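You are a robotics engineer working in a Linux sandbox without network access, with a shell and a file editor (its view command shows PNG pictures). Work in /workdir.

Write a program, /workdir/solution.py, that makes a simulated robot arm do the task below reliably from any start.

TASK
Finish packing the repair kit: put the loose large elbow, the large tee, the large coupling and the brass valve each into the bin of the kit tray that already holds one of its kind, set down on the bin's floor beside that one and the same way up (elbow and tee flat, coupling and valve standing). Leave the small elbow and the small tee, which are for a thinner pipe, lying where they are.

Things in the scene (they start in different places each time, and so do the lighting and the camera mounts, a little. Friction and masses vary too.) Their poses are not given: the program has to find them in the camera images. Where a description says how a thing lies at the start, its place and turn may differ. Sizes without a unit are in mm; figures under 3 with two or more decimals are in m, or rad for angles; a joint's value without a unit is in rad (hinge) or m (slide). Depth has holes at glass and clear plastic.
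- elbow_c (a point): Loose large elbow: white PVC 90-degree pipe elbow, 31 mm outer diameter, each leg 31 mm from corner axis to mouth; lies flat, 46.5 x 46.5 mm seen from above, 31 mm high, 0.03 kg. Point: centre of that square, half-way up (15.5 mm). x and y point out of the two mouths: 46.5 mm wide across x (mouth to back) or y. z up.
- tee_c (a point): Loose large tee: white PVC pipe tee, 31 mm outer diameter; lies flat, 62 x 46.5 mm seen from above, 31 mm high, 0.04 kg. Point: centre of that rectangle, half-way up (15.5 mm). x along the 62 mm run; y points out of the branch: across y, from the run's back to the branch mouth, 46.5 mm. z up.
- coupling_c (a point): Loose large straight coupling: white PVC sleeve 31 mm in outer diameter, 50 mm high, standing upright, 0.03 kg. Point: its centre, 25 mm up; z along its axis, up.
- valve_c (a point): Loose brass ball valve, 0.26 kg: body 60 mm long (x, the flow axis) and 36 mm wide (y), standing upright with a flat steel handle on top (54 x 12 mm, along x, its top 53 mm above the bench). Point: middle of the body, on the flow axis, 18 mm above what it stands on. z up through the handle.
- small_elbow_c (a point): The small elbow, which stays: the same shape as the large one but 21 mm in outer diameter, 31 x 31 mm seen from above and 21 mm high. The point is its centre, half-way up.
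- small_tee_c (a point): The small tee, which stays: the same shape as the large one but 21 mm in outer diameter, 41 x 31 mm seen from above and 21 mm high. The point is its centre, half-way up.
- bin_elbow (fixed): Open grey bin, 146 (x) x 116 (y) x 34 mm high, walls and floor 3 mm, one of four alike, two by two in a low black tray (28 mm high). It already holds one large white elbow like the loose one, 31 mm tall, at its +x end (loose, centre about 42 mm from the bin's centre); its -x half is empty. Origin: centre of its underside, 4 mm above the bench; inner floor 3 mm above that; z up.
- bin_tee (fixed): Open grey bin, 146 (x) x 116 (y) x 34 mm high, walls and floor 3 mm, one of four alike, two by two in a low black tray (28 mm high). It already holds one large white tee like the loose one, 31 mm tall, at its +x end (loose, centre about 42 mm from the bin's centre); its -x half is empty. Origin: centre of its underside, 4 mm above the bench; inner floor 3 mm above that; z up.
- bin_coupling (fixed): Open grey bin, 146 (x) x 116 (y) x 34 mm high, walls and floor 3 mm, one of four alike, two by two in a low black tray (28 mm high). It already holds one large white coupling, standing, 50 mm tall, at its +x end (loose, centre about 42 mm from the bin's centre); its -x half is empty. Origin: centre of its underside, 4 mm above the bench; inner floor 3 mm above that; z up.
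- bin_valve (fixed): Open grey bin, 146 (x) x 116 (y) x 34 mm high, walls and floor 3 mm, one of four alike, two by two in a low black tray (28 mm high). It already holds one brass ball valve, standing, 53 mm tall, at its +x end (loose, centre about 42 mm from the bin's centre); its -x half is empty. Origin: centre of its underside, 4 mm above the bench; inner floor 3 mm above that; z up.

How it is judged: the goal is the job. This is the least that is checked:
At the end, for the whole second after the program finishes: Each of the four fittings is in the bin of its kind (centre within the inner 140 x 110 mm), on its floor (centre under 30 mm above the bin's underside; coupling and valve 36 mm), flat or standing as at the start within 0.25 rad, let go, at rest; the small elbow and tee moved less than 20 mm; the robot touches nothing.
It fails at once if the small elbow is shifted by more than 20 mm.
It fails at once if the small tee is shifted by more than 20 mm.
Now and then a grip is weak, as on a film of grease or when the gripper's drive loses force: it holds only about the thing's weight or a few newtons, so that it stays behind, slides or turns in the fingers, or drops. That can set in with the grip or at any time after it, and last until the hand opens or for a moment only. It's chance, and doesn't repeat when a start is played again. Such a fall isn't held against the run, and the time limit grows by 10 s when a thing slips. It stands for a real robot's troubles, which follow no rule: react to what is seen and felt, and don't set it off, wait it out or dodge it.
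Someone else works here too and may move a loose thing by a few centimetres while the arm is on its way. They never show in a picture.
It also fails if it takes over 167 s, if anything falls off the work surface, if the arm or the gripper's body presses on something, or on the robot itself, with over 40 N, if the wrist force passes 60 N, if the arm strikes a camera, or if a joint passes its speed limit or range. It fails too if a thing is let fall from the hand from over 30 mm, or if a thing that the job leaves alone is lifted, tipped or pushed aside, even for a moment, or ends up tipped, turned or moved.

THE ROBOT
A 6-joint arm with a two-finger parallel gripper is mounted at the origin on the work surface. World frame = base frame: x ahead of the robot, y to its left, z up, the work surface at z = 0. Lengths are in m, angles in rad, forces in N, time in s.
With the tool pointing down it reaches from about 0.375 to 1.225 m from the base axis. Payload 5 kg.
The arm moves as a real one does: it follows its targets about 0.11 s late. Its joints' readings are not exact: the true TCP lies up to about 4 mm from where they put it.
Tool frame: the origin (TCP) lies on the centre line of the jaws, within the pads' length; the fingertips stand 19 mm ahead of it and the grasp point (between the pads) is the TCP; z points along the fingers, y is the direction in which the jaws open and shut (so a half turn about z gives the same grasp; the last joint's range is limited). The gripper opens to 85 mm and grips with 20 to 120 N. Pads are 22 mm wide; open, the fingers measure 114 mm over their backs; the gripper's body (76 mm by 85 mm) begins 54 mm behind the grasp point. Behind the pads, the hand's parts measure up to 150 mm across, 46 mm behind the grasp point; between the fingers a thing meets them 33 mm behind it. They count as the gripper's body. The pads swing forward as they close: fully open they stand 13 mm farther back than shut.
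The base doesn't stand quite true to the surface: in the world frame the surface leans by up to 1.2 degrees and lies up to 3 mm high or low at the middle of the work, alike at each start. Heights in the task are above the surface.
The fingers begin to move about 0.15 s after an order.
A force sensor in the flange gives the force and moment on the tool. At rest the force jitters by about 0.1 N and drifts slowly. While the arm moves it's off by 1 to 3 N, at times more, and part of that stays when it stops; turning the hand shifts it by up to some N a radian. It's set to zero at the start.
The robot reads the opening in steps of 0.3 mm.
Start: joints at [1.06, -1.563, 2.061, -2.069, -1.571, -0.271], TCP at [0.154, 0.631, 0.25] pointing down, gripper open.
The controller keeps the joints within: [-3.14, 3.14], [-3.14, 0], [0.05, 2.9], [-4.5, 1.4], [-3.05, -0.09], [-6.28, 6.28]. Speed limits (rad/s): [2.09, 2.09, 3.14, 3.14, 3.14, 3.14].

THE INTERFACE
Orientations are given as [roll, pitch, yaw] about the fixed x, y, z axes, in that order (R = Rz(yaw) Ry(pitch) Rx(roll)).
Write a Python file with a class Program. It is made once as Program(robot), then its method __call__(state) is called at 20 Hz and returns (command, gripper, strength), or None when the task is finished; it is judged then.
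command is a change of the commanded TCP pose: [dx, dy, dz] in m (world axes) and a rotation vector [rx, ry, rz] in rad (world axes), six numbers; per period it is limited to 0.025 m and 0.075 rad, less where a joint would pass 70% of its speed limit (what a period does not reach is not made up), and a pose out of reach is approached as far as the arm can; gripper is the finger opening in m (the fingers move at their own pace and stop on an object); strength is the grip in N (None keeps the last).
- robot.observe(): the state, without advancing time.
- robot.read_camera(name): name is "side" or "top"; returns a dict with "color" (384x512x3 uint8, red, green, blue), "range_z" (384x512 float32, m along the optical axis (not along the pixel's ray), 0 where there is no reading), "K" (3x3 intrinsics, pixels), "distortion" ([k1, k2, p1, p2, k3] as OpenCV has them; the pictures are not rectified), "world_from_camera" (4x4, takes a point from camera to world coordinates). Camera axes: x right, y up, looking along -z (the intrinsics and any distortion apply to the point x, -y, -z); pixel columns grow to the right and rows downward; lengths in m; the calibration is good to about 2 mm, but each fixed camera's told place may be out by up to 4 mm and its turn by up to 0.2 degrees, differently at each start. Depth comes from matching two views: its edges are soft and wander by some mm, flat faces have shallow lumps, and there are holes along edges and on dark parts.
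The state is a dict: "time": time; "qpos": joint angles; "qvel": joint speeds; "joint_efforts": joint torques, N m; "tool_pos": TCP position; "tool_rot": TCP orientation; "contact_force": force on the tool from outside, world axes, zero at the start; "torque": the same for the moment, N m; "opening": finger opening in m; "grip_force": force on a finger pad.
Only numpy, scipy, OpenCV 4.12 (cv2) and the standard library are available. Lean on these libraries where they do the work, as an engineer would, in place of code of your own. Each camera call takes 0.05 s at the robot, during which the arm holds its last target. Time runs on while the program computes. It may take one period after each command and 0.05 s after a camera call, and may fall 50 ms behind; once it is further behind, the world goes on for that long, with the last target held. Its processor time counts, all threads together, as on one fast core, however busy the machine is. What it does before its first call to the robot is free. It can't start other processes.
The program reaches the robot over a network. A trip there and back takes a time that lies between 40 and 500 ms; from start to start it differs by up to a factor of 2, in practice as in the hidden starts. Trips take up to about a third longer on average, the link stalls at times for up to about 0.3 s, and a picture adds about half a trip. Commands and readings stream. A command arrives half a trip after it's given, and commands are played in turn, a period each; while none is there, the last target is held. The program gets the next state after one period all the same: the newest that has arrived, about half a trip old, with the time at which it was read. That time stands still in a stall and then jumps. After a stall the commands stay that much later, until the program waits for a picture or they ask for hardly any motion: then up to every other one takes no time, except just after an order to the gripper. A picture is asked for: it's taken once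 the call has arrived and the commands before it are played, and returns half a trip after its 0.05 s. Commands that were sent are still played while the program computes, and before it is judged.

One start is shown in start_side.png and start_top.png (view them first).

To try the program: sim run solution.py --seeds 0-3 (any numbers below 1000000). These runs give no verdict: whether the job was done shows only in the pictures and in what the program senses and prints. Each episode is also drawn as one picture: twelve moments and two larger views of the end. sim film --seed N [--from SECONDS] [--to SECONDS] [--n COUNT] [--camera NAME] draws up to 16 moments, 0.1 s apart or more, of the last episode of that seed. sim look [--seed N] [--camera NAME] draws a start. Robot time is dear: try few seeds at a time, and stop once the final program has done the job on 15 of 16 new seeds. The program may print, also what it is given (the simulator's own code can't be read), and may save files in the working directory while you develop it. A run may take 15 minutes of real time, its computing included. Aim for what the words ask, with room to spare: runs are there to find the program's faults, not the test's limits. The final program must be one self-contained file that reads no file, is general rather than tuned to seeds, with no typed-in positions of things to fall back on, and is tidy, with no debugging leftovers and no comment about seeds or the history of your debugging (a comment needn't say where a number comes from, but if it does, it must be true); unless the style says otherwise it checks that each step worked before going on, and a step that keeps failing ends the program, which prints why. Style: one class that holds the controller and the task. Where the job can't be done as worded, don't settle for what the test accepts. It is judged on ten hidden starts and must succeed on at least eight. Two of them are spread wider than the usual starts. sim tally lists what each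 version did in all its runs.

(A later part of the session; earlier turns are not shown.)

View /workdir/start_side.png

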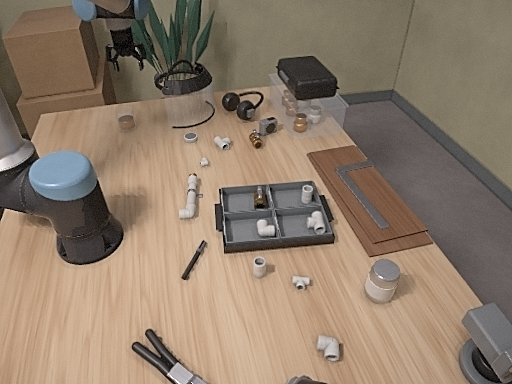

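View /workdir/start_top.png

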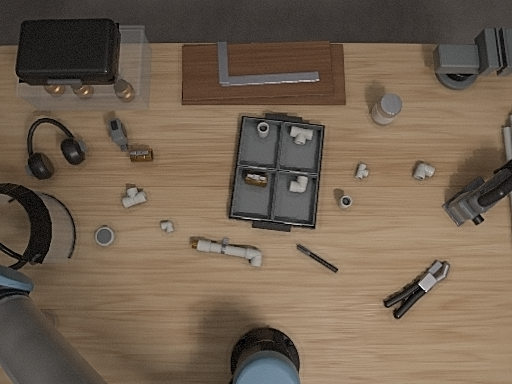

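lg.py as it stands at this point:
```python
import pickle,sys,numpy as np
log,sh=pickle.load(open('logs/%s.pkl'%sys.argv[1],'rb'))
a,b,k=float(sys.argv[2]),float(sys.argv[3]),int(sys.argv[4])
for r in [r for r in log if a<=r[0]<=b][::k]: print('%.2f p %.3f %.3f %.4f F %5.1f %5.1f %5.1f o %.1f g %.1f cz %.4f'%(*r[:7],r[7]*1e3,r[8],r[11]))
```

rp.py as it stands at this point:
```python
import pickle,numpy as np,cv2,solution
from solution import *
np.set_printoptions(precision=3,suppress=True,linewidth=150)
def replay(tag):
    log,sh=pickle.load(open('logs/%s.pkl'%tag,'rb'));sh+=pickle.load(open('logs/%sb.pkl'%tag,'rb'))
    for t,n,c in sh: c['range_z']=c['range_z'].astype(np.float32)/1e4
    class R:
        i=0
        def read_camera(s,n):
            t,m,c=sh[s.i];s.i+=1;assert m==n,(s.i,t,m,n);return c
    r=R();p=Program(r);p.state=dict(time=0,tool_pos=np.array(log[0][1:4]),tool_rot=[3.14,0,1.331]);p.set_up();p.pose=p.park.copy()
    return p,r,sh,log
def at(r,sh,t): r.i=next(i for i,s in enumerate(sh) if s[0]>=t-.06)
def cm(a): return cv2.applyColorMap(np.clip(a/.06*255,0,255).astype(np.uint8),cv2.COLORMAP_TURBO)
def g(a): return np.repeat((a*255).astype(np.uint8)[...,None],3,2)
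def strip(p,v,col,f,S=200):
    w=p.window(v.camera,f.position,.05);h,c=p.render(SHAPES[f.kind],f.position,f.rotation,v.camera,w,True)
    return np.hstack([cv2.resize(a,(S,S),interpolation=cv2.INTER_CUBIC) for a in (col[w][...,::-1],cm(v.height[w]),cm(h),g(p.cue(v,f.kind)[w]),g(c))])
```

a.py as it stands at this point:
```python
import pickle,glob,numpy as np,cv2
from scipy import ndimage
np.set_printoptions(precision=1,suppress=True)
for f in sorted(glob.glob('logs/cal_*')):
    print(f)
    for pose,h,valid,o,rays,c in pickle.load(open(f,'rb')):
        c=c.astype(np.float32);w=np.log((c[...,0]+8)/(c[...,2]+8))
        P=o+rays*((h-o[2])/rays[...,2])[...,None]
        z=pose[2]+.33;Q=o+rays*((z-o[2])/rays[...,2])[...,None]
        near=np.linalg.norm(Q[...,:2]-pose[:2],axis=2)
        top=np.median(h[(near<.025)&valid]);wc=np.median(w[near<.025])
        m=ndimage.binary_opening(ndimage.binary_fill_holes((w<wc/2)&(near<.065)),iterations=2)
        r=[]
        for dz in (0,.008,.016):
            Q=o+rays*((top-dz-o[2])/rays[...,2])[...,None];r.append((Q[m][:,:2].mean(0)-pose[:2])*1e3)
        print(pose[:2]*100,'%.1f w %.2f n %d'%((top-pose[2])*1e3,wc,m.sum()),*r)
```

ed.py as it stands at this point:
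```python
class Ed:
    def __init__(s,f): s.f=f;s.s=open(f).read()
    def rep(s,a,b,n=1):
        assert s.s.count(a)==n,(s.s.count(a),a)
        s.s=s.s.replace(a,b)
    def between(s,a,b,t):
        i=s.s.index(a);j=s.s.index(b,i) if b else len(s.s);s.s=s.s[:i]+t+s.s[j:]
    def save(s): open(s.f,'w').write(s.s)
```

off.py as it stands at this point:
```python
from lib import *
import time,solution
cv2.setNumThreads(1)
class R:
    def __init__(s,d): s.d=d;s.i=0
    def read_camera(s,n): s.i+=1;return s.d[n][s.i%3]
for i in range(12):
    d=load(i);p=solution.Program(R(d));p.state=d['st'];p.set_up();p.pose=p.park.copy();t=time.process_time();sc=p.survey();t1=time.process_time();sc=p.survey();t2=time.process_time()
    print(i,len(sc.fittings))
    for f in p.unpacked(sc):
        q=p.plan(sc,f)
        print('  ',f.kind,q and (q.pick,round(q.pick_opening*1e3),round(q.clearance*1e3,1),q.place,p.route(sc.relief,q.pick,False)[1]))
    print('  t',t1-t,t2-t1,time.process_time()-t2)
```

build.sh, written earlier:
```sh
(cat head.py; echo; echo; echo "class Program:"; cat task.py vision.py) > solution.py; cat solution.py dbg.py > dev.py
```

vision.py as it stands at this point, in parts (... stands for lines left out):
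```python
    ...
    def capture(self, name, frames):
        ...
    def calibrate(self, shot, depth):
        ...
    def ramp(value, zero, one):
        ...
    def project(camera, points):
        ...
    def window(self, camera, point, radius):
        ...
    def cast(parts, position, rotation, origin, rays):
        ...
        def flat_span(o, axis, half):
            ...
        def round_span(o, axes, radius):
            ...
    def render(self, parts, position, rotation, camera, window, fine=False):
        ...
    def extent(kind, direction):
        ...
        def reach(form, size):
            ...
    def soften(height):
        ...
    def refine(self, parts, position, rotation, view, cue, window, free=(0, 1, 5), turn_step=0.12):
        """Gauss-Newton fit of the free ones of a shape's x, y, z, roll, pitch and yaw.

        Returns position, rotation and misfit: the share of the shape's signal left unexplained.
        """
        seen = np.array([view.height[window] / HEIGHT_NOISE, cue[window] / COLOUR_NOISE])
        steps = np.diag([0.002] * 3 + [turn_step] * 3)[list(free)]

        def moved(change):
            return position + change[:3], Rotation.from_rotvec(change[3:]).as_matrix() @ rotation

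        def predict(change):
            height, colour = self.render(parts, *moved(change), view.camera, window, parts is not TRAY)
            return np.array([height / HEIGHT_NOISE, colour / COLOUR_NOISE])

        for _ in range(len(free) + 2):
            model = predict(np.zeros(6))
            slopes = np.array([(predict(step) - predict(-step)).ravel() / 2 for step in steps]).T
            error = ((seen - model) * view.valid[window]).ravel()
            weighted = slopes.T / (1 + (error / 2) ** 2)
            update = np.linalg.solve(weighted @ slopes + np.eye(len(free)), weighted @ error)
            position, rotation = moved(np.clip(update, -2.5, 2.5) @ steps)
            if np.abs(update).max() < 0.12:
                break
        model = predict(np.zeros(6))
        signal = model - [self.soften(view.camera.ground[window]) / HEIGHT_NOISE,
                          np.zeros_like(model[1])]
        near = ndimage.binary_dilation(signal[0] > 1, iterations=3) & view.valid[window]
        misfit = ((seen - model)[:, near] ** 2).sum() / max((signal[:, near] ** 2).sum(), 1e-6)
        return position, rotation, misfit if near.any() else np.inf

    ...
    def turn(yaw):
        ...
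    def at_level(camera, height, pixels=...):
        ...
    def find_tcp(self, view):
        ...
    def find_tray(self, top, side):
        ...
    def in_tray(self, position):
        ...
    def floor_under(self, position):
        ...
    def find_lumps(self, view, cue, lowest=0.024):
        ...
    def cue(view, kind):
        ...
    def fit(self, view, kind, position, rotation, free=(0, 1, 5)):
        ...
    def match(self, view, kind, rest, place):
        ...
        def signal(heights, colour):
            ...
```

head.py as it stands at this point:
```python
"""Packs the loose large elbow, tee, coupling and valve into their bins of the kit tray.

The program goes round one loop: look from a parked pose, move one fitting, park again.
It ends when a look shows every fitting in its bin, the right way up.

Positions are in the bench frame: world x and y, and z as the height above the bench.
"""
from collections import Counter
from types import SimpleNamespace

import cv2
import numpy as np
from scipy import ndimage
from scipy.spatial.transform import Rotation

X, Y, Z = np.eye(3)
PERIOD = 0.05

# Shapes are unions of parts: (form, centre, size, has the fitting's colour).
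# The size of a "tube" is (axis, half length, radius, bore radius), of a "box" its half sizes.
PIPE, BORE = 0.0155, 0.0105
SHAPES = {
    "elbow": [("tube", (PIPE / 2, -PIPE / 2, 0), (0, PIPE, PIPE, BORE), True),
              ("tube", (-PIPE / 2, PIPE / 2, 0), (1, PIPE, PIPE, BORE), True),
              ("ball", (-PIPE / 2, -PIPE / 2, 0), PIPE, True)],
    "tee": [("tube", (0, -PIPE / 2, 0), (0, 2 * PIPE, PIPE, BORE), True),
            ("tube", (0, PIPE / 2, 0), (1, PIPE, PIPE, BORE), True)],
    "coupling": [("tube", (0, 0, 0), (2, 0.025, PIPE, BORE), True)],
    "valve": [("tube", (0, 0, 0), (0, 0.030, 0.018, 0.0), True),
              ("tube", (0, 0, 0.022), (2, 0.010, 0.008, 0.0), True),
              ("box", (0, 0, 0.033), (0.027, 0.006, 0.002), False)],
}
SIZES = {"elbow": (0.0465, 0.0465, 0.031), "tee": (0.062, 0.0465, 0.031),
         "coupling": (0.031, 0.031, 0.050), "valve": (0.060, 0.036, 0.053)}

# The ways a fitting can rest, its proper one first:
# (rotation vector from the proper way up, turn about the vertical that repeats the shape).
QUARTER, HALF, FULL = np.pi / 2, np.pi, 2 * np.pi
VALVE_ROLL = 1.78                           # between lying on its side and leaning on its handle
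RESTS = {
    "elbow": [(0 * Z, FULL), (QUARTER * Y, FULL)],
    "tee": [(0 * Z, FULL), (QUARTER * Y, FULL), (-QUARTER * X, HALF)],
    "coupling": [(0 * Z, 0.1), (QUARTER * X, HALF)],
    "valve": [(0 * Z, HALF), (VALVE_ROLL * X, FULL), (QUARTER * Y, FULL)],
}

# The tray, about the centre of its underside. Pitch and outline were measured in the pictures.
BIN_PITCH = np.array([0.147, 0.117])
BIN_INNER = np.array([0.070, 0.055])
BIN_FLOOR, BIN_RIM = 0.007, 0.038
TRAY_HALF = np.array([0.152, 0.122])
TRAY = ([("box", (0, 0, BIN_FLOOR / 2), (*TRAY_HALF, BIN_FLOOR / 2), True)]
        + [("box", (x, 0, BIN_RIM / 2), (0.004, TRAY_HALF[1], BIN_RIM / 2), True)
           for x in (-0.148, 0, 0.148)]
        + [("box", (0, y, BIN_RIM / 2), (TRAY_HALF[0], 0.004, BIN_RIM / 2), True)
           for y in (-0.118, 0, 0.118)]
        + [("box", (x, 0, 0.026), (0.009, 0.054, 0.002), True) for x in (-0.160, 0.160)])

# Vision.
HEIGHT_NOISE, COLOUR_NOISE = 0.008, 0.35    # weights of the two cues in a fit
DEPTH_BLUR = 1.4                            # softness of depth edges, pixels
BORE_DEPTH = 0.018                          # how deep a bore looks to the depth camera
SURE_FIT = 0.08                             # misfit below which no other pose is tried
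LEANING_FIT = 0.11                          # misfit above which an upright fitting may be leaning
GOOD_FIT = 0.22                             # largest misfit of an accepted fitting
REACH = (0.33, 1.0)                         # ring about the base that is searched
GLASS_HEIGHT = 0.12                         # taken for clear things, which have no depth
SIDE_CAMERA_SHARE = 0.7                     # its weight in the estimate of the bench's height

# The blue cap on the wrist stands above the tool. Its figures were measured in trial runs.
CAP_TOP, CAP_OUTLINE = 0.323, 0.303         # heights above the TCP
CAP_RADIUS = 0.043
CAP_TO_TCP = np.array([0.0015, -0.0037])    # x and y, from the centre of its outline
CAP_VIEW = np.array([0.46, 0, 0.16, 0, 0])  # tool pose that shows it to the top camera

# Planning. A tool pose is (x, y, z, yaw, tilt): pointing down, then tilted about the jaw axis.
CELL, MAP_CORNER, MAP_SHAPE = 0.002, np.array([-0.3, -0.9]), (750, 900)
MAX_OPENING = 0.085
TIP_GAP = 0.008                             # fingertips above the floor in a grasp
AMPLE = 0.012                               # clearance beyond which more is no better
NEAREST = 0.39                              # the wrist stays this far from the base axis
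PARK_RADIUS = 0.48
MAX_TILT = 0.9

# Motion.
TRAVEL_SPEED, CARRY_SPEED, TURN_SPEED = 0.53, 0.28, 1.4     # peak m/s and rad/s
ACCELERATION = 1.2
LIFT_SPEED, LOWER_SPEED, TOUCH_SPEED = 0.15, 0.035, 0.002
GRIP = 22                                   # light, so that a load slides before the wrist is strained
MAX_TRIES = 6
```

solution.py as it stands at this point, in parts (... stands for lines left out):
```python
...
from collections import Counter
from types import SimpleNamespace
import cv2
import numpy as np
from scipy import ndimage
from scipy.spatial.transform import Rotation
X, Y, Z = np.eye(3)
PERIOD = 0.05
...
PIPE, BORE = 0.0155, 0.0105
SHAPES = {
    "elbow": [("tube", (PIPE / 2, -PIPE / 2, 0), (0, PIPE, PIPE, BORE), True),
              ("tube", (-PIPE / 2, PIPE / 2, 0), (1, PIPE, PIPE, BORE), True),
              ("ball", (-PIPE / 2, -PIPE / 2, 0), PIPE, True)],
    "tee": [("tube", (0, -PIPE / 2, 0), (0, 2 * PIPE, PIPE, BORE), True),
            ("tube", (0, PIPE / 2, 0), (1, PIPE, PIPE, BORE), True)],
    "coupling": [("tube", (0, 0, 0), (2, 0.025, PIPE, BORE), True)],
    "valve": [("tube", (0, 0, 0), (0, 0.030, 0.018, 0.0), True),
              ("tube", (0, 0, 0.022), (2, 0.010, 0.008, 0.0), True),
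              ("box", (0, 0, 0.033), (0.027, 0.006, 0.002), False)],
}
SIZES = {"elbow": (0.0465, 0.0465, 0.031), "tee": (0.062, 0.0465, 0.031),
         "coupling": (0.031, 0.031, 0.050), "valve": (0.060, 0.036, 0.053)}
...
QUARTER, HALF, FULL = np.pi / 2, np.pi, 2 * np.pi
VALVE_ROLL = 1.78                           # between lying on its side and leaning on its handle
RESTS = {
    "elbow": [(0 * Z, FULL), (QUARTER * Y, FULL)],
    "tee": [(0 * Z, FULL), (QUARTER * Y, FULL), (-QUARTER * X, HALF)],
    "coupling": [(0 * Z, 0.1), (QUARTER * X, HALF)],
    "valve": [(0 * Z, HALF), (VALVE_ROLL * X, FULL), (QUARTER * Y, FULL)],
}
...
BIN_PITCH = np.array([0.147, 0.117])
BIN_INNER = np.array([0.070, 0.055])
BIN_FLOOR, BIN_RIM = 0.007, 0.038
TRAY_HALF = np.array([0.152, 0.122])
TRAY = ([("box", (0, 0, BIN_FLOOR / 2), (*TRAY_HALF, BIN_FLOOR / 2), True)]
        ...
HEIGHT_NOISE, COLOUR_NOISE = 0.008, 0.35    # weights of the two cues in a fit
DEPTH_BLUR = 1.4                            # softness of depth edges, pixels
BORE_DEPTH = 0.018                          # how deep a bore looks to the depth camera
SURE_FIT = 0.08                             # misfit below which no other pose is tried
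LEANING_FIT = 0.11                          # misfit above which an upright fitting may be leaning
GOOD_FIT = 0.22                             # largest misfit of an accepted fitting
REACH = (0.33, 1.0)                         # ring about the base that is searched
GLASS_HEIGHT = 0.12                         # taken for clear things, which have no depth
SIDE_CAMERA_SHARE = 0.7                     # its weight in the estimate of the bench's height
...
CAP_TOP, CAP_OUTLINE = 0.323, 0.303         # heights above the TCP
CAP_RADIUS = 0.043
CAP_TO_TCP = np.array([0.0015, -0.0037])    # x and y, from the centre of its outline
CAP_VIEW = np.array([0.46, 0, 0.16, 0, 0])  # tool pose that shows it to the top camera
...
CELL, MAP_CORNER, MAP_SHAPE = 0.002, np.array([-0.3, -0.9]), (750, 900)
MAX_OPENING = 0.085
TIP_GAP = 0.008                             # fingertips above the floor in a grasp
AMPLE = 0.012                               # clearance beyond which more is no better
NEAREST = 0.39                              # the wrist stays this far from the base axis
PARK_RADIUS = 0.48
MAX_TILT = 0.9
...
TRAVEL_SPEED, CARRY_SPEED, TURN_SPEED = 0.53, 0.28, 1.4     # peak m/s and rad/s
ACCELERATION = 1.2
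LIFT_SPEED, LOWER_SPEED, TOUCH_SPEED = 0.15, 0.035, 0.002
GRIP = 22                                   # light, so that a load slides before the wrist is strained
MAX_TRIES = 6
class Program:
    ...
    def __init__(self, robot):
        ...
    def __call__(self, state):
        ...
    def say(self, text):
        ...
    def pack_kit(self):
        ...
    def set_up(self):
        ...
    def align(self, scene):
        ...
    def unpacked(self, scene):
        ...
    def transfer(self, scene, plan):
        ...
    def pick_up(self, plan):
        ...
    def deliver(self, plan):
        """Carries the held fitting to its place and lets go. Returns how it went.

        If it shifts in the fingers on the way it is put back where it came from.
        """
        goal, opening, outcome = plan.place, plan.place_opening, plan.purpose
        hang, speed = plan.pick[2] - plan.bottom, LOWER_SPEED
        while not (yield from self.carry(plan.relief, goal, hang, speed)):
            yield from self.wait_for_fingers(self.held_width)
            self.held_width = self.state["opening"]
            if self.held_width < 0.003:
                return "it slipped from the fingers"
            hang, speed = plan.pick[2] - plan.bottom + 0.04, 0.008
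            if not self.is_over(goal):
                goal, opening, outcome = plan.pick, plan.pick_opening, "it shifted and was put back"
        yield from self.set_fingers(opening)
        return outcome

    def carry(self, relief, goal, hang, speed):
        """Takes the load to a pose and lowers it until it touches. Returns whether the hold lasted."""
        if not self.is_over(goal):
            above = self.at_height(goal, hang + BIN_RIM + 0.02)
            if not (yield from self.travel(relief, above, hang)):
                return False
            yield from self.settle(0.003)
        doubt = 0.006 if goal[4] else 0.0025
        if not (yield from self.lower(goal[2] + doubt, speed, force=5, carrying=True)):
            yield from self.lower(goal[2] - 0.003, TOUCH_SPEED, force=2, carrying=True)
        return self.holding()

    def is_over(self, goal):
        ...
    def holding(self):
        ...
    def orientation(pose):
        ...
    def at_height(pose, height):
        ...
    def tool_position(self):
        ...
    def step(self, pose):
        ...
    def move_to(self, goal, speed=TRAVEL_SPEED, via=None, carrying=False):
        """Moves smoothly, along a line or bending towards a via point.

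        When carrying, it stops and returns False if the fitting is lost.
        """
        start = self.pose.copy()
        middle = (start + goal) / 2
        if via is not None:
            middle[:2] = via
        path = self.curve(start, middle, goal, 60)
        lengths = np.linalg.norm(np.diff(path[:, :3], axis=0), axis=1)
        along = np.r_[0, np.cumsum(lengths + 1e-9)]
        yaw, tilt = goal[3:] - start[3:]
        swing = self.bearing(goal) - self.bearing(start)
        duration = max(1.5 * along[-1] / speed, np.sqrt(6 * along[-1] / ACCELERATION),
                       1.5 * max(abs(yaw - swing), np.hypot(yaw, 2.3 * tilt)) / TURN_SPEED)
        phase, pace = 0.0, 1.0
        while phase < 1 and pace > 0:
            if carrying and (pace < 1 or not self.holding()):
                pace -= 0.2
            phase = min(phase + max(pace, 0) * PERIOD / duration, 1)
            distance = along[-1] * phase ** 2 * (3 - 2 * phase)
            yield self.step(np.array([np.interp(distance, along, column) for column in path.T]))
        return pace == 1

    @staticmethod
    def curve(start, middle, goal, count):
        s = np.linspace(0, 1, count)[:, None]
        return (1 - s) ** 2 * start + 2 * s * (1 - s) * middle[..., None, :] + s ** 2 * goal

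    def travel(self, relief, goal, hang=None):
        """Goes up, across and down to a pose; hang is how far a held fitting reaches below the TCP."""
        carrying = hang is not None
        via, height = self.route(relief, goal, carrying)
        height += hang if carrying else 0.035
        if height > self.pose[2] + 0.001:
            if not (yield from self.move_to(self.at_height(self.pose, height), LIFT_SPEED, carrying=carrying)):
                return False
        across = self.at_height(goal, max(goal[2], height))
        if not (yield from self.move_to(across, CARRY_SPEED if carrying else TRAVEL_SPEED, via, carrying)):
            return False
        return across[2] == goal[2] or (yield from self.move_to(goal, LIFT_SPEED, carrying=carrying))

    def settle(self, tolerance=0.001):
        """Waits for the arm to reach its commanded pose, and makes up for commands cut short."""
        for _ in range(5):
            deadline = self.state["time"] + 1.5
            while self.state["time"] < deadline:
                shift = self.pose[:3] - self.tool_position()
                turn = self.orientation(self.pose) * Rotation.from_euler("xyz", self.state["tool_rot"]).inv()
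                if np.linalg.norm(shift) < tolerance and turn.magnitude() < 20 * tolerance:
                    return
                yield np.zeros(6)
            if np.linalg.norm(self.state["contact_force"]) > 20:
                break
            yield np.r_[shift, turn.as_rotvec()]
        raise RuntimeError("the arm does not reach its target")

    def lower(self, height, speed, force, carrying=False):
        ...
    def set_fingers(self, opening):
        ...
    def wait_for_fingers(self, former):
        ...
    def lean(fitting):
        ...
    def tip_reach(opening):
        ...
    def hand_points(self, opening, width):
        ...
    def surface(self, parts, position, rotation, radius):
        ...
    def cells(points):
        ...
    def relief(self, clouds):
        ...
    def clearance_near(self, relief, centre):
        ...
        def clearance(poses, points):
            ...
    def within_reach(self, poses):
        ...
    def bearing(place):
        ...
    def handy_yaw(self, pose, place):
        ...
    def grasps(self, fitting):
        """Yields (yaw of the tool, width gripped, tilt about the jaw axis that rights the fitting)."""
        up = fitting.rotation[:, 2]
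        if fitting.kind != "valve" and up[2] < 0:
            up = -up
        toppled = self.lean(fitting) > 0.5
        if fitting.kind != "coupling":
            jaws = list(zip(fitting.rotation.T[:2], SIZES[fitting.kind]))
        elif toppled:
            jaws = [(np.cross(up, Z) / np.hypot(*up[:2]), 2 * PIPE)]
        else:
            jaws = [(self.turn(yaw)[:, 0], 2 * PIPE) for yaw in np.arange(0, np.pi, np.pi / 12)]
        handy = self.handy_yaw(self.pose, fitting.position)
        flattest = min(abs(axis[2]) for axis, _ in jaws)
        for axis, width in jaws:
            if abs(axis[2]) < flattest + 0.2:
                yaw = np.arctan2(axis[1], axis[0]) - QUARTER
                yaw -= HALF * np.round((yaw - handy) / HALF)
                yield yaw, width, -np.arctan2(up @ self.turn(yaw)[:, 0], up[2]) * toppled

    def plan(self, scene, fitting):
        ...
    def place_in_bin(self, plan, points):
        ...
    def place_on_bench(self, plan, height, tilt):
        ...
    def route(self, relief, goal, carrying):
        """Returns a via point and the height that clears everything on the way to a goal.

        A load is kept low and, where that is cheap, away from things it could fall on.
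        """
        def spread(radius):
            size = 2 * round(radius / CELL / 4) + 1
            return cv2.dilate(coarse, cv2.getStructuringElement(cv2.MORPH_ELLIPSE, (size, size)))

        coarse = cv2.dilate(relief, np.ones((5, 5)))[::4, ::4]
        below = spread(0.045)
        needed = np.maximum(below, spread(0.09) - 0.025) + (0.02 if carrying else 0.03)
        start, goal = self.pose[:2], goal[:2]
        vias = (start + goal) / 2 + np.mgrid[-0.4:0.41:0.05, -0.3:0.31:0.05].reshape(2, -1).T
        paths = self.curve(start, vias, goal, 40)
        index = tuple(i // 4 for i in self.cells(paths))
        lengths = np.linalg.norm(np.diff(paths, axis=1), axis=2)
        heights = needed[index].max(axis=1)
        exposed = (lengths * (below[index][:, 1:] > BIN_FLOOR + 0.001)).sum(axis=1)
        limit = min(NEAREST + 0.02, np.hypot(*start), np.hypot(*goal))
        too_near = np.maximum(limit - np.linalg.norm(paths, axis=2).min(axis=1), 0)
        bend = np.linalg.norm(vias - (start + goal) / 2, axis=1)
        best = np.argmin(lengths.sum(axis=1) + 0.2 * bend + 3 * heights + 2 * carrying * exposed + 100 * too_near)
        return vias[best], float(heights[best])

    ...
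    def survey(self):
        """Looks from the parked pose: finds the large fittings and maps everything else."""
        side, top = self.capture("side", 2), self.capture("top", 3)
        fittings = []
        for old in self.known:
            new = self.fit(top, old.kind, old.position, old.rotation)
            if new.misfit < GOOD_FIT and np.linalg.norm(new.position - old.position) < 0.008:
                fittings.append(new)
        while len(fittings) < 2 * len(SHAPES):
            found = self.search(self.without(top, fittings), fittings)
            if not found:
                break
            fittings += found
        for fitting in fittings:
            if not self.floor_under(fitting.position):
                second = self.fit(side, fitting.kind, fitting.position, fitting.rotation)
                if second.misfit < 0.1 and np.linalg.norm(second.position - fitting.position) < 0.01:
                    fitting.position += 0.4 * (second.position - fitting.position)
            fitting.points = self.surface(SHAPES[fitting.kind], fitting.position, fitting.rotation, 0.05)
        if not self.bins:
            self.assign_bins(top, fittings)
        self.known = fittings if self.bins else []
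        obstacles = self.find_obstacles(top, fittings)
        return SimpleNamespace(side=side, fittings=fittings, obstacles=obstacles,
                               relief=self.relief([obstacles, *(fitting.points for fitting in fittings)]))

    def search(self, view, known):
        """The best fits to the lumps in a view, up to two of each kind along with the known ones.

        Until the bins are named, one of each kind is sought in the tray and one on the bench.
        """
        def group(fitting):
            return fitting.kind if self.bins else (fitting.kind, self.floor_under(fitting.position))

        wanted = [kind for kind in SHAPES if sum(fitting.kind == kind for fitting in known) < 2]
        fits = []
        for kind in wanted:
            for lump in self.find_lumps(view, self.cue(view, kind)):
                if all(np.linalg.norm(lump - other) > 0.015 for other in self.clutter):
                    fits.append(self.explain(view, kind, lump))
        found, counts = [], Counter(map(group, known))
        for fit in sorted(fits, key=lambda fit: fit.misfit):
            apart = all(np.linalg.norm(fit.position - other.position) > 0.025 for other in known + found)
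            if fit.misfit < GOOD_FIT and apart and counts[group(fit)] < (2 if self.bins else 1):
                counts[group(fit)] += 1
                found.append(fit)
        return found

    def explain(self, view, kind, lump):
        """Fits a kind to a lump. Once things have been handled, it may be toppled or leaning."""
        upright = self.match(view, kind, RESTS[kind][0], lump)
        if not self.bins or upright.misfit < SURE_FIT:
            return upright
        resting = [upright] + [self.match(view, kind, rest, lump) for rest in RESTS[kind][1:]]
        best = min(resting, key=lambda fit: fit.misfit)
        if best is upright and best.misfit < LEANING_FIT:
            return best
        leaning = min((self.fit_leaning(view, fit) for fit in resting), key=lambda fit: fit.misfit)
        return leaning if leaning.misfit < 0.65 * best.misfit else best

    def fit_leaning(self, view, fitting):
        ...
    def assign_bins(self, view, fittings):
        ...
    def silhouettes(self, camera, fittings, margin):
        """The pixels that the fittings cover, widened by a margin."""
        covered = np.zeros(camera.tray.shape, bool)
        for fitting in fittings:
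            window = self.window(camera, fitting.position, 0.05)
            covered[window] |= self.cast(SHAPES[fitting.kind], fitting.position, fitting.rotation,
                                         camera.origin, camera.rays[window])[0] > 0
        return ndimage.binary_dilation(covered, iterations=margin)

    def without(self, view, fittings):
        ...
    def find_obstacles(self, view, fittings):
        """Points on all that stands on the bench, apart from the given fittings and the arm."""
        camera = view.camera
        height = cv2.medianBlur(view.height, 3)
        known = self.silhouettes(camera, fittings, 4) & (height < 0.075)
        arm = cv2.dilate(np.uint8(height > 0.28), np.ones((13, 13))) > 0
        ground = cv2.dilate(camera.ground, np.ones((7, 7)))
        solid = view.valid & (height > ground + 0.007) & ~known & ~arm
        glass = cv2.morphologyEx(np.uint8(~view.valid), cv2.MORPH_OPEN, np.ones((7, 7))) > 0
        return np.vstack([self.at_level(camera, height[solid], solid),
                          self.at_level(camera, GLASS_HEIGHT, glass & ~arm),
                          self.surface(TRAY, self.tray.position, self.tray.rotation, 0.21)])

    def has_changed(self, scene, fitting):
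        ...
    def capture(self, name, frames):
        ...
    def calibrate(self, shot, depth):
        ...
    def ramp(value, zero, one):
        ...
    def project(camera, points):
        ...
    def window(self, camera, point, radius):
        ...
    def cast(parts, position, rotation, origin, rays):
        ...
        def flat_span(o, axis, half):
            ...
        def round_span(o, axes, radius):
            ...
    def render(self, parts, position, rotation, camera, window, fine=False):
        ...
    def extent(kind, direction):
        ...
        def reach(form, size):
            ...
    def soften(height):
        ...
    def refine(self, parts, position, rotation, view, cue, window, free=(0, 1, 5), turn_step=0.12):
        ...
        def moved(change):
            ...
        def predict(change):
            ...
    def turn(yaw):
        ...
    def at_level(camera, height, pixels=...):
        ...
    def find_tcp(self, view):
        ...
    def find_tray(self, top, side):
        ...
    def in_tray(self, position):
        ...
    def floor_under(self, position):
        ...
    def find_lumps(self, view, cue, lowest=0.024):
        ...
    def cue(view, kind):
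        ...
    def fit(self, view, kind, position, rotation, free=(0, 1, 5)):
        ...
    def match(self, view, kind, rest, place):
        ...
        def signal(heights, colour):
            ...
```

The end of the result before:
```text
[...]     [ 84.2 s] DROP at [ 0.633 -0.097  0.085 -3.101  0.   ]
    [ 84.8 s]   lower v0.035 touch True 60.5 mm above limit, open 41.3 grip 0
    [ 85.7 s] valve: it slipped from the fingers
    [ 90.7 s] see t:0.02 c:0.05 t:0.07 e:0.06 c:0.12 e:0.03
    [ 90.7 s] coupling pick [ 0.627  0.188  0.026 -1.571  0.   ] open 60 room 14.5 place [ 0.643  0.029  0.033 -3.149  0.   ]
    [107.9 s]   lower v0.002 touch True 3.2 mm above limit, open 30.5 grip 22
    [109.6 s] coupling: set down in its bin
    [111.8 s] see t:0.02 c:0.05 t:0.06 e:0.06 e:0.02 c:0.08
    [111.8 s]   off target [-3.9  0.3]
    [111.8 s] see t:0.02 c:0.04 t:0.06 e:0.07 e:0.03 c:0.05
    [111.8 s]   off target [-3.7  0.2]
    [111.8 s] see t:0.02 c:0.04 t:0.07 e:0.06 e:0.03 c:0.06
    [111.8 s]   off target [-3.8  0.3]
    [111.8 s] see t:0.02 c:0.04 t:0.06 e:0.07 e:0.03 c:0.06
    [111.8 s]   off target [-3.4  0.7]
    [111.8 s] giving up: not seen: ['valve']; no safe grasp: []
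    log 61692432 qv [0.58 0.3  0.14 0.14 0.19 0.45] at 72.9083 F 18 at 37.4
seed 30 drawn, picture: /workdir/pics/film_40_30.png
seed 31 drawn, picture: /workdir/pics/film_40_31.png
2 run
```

```bash
cd /workdir; sim film --seed 30 --from 16.8 --to 17.6 --n 8; sim film --seed 31 --from 84.2 --to 86 --n 12; python3 lg.py 61692432 40 64 14; cat > a.py <<'E'
from rp import *
p,r,sh,log=replay(61692432);p.survey();print([(s[0],s[1]) for s in sh][-30:]);at(r,sh,90.7);i=r.i
cv2.imwrite('m.png',np.hstack([cv2.resize(sh[i+2][2]['color'][90:230,200:340,::-1],None,fx=5,fy=5,interpolation=cv2.INTER_CUBIC),cv2.resize(sh[i][2]['color'][150:290,220:360,::-1],None,fx=5,fy=5,interpolation=cv2.INTER_CUBIC)]))
E
python3 a.py
```

View /workdir/m.png

```bash
ls -t /workdir/pics | head -3
```

```text
picture: /workdir/pics/part_1_30.png
picture: /workdir/pics/part_2_31.png
40.09 p 0.327 0.357 0.1898 F  -1.8  -5.7   1.6 o 43.0 g 0.0 cz 0.2313
43.41 p 0.119 0.471 0.2447 F  -0.7  -6.2  -0.6 o 43.0 g 0.0 cz 0.2543
44.10 p 0.119 0.471 0.2803 F  -2.6  -7.5   0.4 o 60.1 g 0.0 cz 0.2926
44.81 p 0.209 0.422 0.2937 F  -2.9  -5.1   0.8 o 60.1 g 0.0 cz 0.2926
45.51 p 0.459 0.288 0.2938 F  -3.4  -9.1  -1.4 o 60.1 g 0.0 cz 0.2926
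46.19 p 0.622 0.199 0.2934 F  -2.5  -8.3  -3.7 o 60.1 g 0.0 cz 0.2711
46.92 p 0.627 0.196 0.2429 F  -2.3  -7.4  -1.8 o 60.1 g 0.0 cz 0.1760
47.60 p 0.627 0.196 0.1451 F  -1.4  -9.0  -3.1 o 60.1 g 0.0 cz 0.1020
48.31 p 0.627 0.196 0.1004 F  -2.7  -8.1  -2.8 o 60.1 g 0.0 cz 0.0995
49.01 p 0.627 0.196 0.1004 F  -2.7  -7.5  -2.7 o 60.1 g 0.0 cz 0.0995
49.69 p 0.626 0.197 0.1006 F  -2.1  -7.8  -2.7 o 60.1 g 0.0 cz 0.0995
51.23 p 0.624 0.198 0.0763 F  -2.9  -7.2  -3.5 o 60.1 g 0.0 cz 0.0540
51.92 p 0.624 0.198 0.0450 F  -2.0  -7.7  -3.1 o 60.1 g 0.0 cz 0.0295
52.62 p 0.624 0.198 0.0303 F  -2.3  -7.6  -3.3 o 60.1 g 0.0 cz 0.0286
53.27 p 0.624 0.198 0.0303 F  -2.8  -8.4  -1.2 o 29.9 g 25.4 cz 0.0286
54.02 p 0.624 0.198 0.0437 F  -2.8  -7.3  -3.8 o 29.9 g 25.3 cz 0.0491
54.71 p 0.624 0.198 0.0522 F  -2.4  -8.1  -3.7 o 29.9 g 25.3 cz 0.0544
55.41 p 0.623 0.199 0.0593 F  -2.2  -7.8  -2.2 o 29.9 g 25.3 cz 0.0634
56.10 p 0.623 0.200 0.0685 F  -4.2  -6.6  -0.7 o 29.9 g 25.3 cz 0.0736
56.82 p 0.622 0.201 0.0787 F  -3.7  -4.8  -1.0 o 29.9 g 25.3 cz 0.0822
57.52 p 0.622 0.202 0.0861 F  -4.4  -2.6  -0.1 o 29.9 g 25.3 cz 0.0865
58.23 p 0.622 0.202 0.0827 F  -4.2  -2.6   1.2 o 29.9 g 25.3 cz 0.0674
58.91 p 0.622 0.202 0.0590 F  -4.2  -3.4   1.3 o 29.9 g 25.3 cz 0.0429
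59.61 p 0.622 0.202 0.0348 F  -4.0  -2.5   1.3 o 29.9 g 25.3 cz 0.0316
60.32 p 0.622 0.202 0.0328 F  -4.0  -3.2   1.2 o 29.9 g 25.3 cz 0.0303
61.01 p 0.622 0.202 0.0313 F  -4.2  -3.5   1.3 o 29.9 g 25.3 cz 0.0289
61.70 p 0.622 0.202 0.0300 F  -4.3  -3.1   1.2 o 29.9 g 25.3 cz 0.0275
62.41 p 0.622 0.202 0.0290 F  -8.8  -3.1  11.3 o 29.9 g 26.0 cz 0.0275
63.12 p 0.622 0.202 0.0292 F  -4.5  -3.4   1.7 o 43.0 g 0.0 cz 0.0397
63.77 p 0.622 0.202 0.0741 F  -4.3  -3.5   0.3 o 43.0 g 0.0 cz 0.1104
[(68.475, 'top'), (77.4, 'side'), (77.4, 'side'), (90.7, 'side'), (90.7, 'side'), (90.7, 'top'), (90.7, 'top'), (90.7, 'top'), (97.9417, 'side'), (97.9417, 'side'), (111.85, 'side'), (111.85, 'side'), (111.85, 'top'), (111.85, 'top'), (111.85, 'top'), (111.85, 'side'), (111.85, 'side'), (111.85, 'top'), (111.85, 'top'), (111.85, 'top'), (111.85, 'side'), (111.85, 'side'), (111.85, 'top'), (111.85, 'top'), (111.85, 'top'), (111.85, 'side'), (111.85, 'side'), (111.85, 'top'), (111.85, 'top'), (111.85, 'top')]
```

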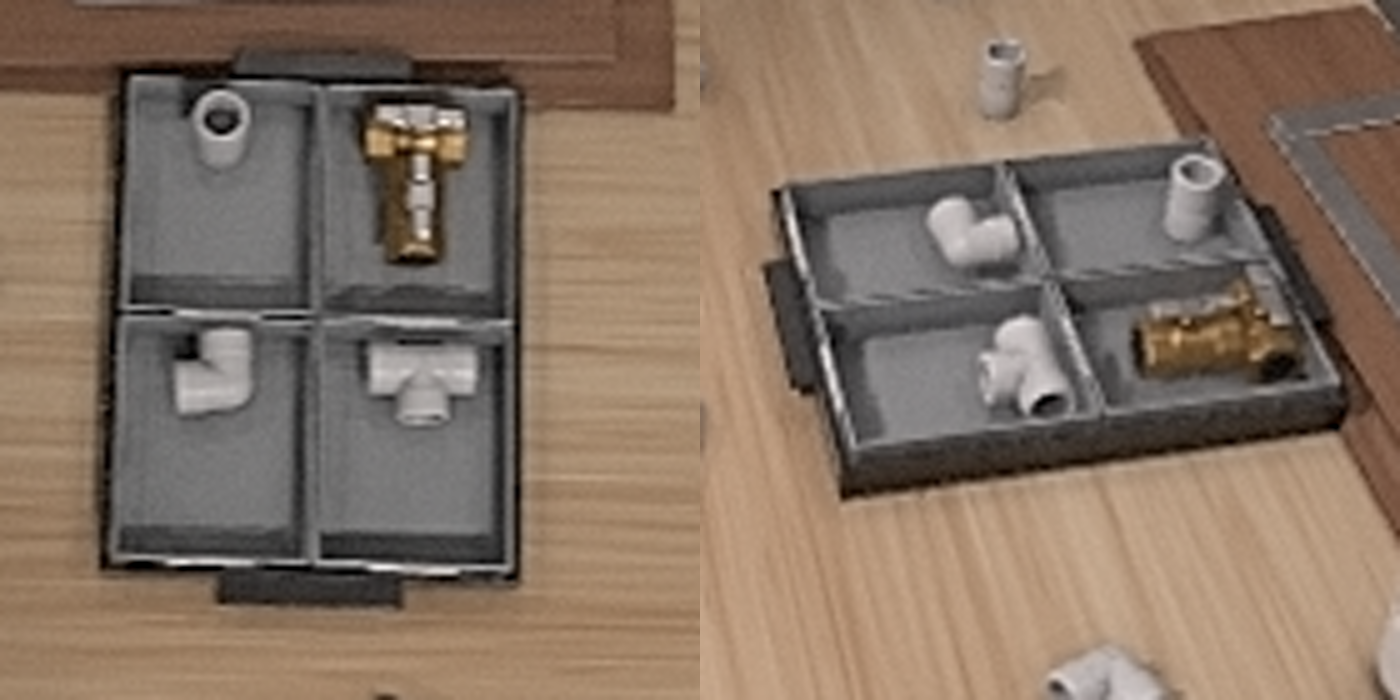

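```text
part_2_31.png
part_1_30.png
film_40_31.png
```

View /workdir/pics/part_1_30.png

View /workdir/pics/film_40_30.png

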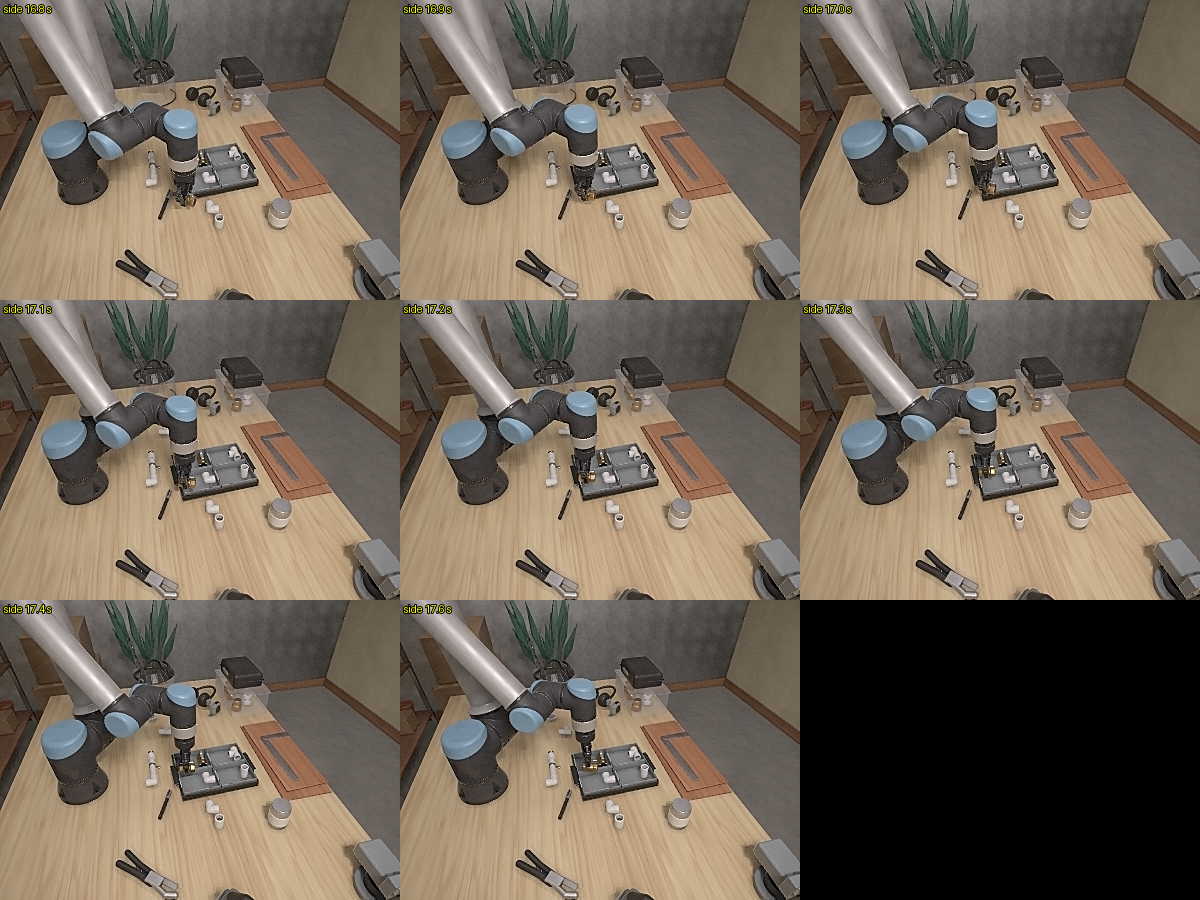

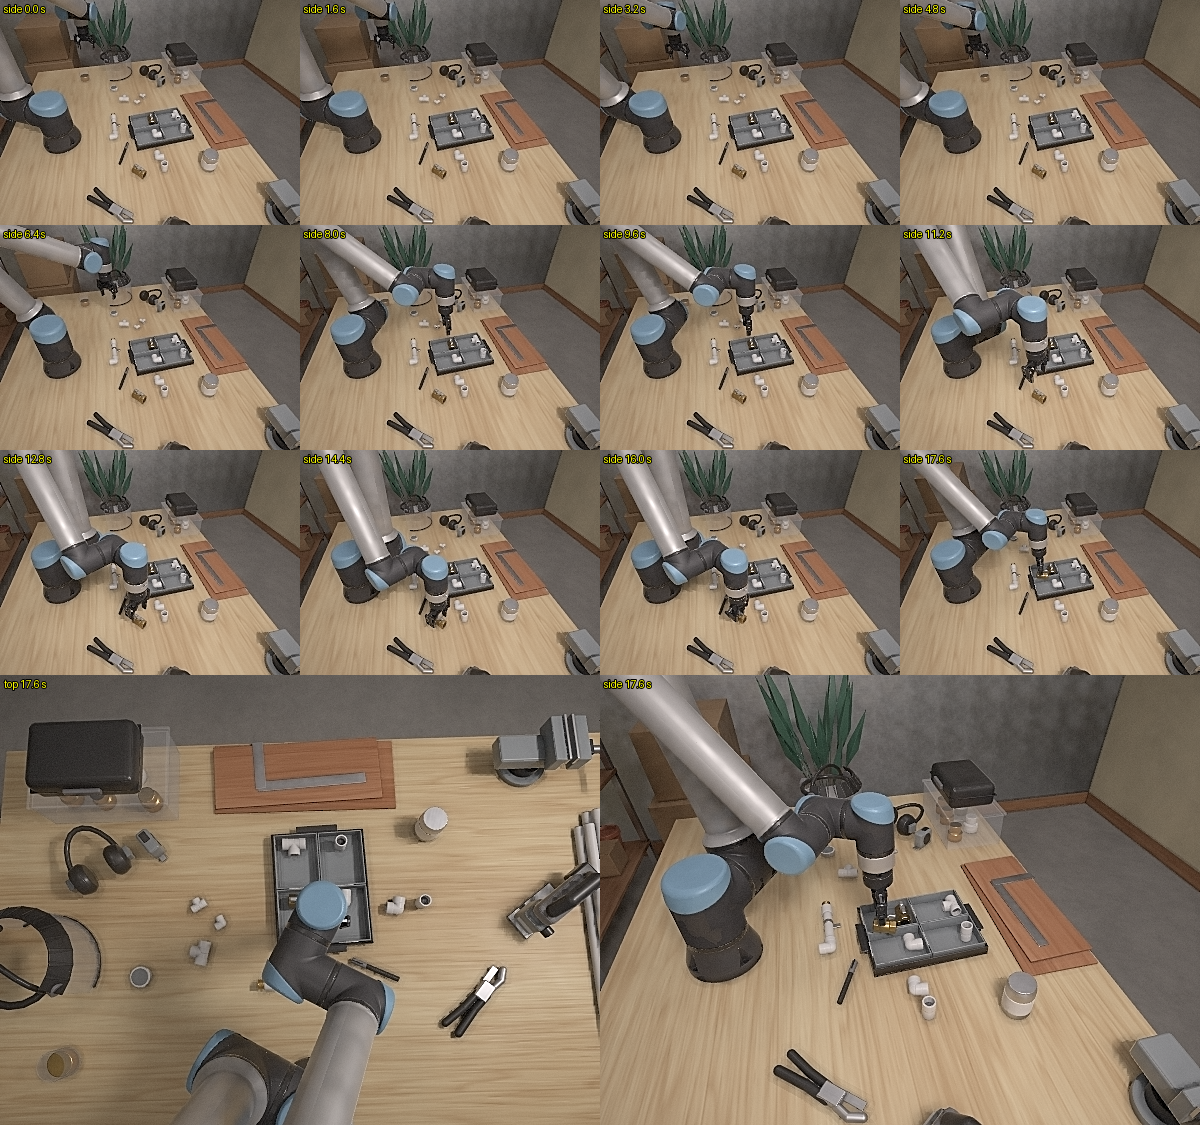

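```bash
cd /workdir; python3 - <<'E'
from ed import Ed
e=Ed('head.py')
e.rep("REACH =","ROUGH_FIT = 0.5                             # the same while a touching neighbour is unexplained\nREACH =")
e.save()
e=Ed('vision.py')
e.rep("0.055), 5\n","0.055), 8\n")
e.rep("range(len(free) + 2)","range(len(free) * 3 // 2 + 1 if free else 0)")
e.save()
e=Ed('task.py')
e.between("        fittings = []\n        for old","        for fitting in fittings:\n            if not self.floor_under","        fittings = self.find_fittings(top)\n")
e.rep("    def search(",'''    def find_fittings(self, view):
        """Confirms the known fittings, seeks the rest, and sorts out those that touch each other."""
        fittings = []
        for old in self.known:
            new = self.fit(view, old.kind, old.position, old.rotation)
            if new.misfit > LEANING_FIT:
                others = self.without(view, [other for other in self.known if other is not old])
                new = self.fit(others, old.kind, old.position, old.rotation)
            if new.misfit > GOOD_FIT:
                new = self.fit(view, old.kind, old.position, old.rotation, free=())
            if new.misfit < ROUGH_FIT:
                fittings.append(new)
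        while len(fittings) < 2 * len(SHAPES):
            found = self.search(self.without(view, fittings), fittings)
            if not found:
                break
            fittings += found
        for index, fitting in enumerate(fittings):
            if fitting.misfit > DOUBTFUL_FIT:
                alone = self.without(view, fittings[:index] + fittings[index + 1:])
                fittings[index] = self.explain(alone, fitting.kind, fitting.position)
        return [fitting for fitting in fittings if fitting.misfit < GOOD_FIT]

    def search(''')
e.rep("""            if new.misfit > LEANING_FIT:
                others = self.without(view, [other for other in self.known if other is not old])
                new = self.fit(others, old.kind, old.position, old.rotation)
            if new.misfit > GOOD_FIT:
""","""            if new.misfit > DOUBTFUL_FIT:
""")
e.rep("if fit.misfit < GOOD_FIT and apart and","limit = DOUBTFUL_FIT if found else ROUGH_FIT\n            if fit.misfit < limit and apart and")
e.rep("best.misfit < LEANING_FIT","best.misfit < LEANING_FIT")
e.rep('''        arm = cv2.dilate(np.uint8(height > 0.28), np.ones((13, 13))) > 0
''','''        from_hand = np.linalg.norm(self.at_level(camera, height)[..., :2] - self.pose[:2], axis=2)
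        arm = cv2.dilate(np.uint8(height > np.where(from_hand < 0.1, 0.14, 0.28)), np.ones((13, 13))) > 0
''')
# carry height
e.between("    def travel","    def settle",'''    def travel(self, relief, goal, headroom=0.065, carrying=False):
        """Goes up, across and down to a pose, with the TCP some headroom above all on the way."""
        via, height = self.route(relief, goal, carrying)
        height += headroom
        legs = [(self.at_height(self.pose, max(self.pose[2], height)), LIFT_SPEED, None),
                (self.at_height(goal, max(goal[2], height)), CARRY_SPEED if carrying else TRAVEL_SPEED, via),
                (goal, LIFT_SPEED, None)]
        for pose, speed, bend in legs:
            if not np.allclose(pose, self.pose) and not (yield from self.move_to(pose, speed, bend, carrying)):
                return False
        return True

''')
e.rep(" - 0.025) + (0.02 if carrying else 0.03)"," - 0.025)")
e.between("        goal, opening, outcome = plan.place","            yield from self.wait_for_fingers(self.held","""        goal, opening, outcome, speed = plan.place, plan.place_opening, plan.purpose, LOWER_SPEED
        while not (yield from self.carry(plan, goal, speed)):
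""")
e.rep("            hang, speed = plan.pick[2] - plan.bottom + 0.04, 0.008\n","            speed = 0.008\n")
e.between("    def carry(","            yield from self.settle(0.003)",'''    def carry(self, plan, goal, speed):
        """Takes the load to a pose and lowers it until it touches. Returns whether the hold lasted.

        The fingertips pass high enough to miss the load should it slide or fall onto something.
        """
        if not self.is_over(goal):
            headroom = self.tip_reach(0) + plan.top - plan.bottom + 0.005
            above = self.at_height(goal, BIN_FLOOR + headroom + 0.005)
            if not (yield from self.travel(plan.relief, above, headroom, carrying=True)):
                return False
''')
e.rep("1.5 * max(abs(yaw - swing), np.hypot(yaw, 2.3 * tilt)) / TURN_SPEED)","1.5 * max(abs(yaw - swing), np.hypot(yaw, tilt)) / TURN_SPEED) + 0.8 * abs(tilt)")
e.rep("                yield yaw, width, -np.arctan2(up @ self.turn(yaw)[:, 0], up[2]) * toppled\n","""                righting = -np.arctan2(up @ self.turn(yaw)[:, 0], up[2]) * toppled
                yield yaw, width, righting
                if fitting.kind != "valve" and HALF - abs(righting) < 2 * MAX_TILT:
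                    yield yaw, width, righting - HALF * np.sign(righting)
""")
e.save()
e=Ed('head.py')
e.rep("GOOD_FIT =","DOUBTFUL_FIT = 0.15                         # misfit above which a fit is redone on its own\nGOOD_FIT =")
e.save()
E
sh build.sh; cat > a.py <<'E'
from rp import *
import time
p,r,sh,log=replay(61692432)
def show(t,drop):
    p.known=[f for f in p.known if not drop(f)]
    if t: at(r,sh,t)
    t0=time.process_time();sc=p.survey();print(t,'%.1f'%(time.process_time()-t0),[(f.kind[0],round(float(f.misfit),2),round(float(p.lean(f)),2),tuple(f.position[:2].round(3).tolist())) for f in sc.fittings if f.kind in('valve','coupling')],len(sc.fittings), sc.relief[p.cells(np.array([.12,.47]))])
    return sc
show(0,None)
L=lambda k:lambda f:f.kind==k and not p.floor_under(f.position)
show(22.2,L('coupling'));show(40.7,L('coupling'));show(68.5,L('coupling'));show(90.7,L('valve'));show(90.7,lambda f:0);show(90.7,lambda f:f.kind=='valve');show(111.85,L('coupling'));show(111.85,lambda f:1)
E
python3 a.py; OMP_NUM_THREADS=1 python3 off.py | grep -c array
```

```text
0 2.1 [('v', 0.04, 0.0, (0.71, -0.085)), ('v', 0.05, 0.0, (0.386, -0.296)), ('c', 0.05, 0.0, (0.712, 0.031)), ('c', 0.07, 0.0, (0.467, 0.309))] 8 0.0
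22.2 0.3 [('v', 0.04, 0.0, (0.71, -0.086)), ('v', 0.04, 0.0, (0.386, -0.295)), ('c', 0.04, 0.0, (0.713, 0.031)), ('c', 0.04, 1.57, (0.618, 0.16))] 8 0.0
40.7 0.4 [('v', 0.04, 0.0, (0.71, -0.086)), ('v', 0.05, 0.0, (0.386, -0.296)), ('c', 0.05, 0.0, (0.713, 0.032)), ('c', 0.03, 1.57, (0.622, 0.192))] 8 0.0
68.5 0.4 [('v', 0.04, 0.0, (0.71, -0.086)), ('v', 0.04, 0.0, (0.385, -0.295)), ('c', 0.04, 0.0, (0.713, 0.031)), ('c', 0.14, 0.0, (0.627, 0.188))] 8 0.0
90.7 0.3 [('v', 0.03, 0.0, (0.715, -0.086)), ('c', 0.05, 0.0, (0.713, 0.032)), ('c', 0.12, 0.0, (0.627, 0.188)), ('v', 0.08, 0.0, (0.664, -0.09))] 8 0.0
90.7 0.2 [('v', 0.03, 0.0, (0.715, -0.086)), ('c', 0.05, 0.0, (0.713, 0.032)), ('c', 0.12, 0.0, (0.627, 0.188)), ('v', 0.06, 0.0, (0.666, -0.089))] 8 0.0
90.7 0.9 [('c', 0.05, 0.0, (0.713, 0.032)), ('c', 0.12, 0.0, (0.627, 0.188)), ('v', 0.06, 0.0, (0.666, -0.089)), ('v', 0.03, 0.0, (0.715, -0.086))] 8 0.0
111.85 0.3 [('c', 0.05, 0.0, (0.713, 0.032)), ('v', 0.06, 0.0, (0.665, -0.09)), ('v', 0.03, 0.0, (0.715, -0.086)), ('c', 0.08, 0.0, (0.647, 0.029))] 8 0.0
111.85 6.3 [('c', 0.05, 0.0, (0.713, 0.031)), ('c', 0.08, 0.0, (0.647, 0.029)), ('v', 0.06, 0.0, (0.665, -0.09)), ('v', 0.03, 0.0, (0.715, -0.086))] 8 0.0
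48
```

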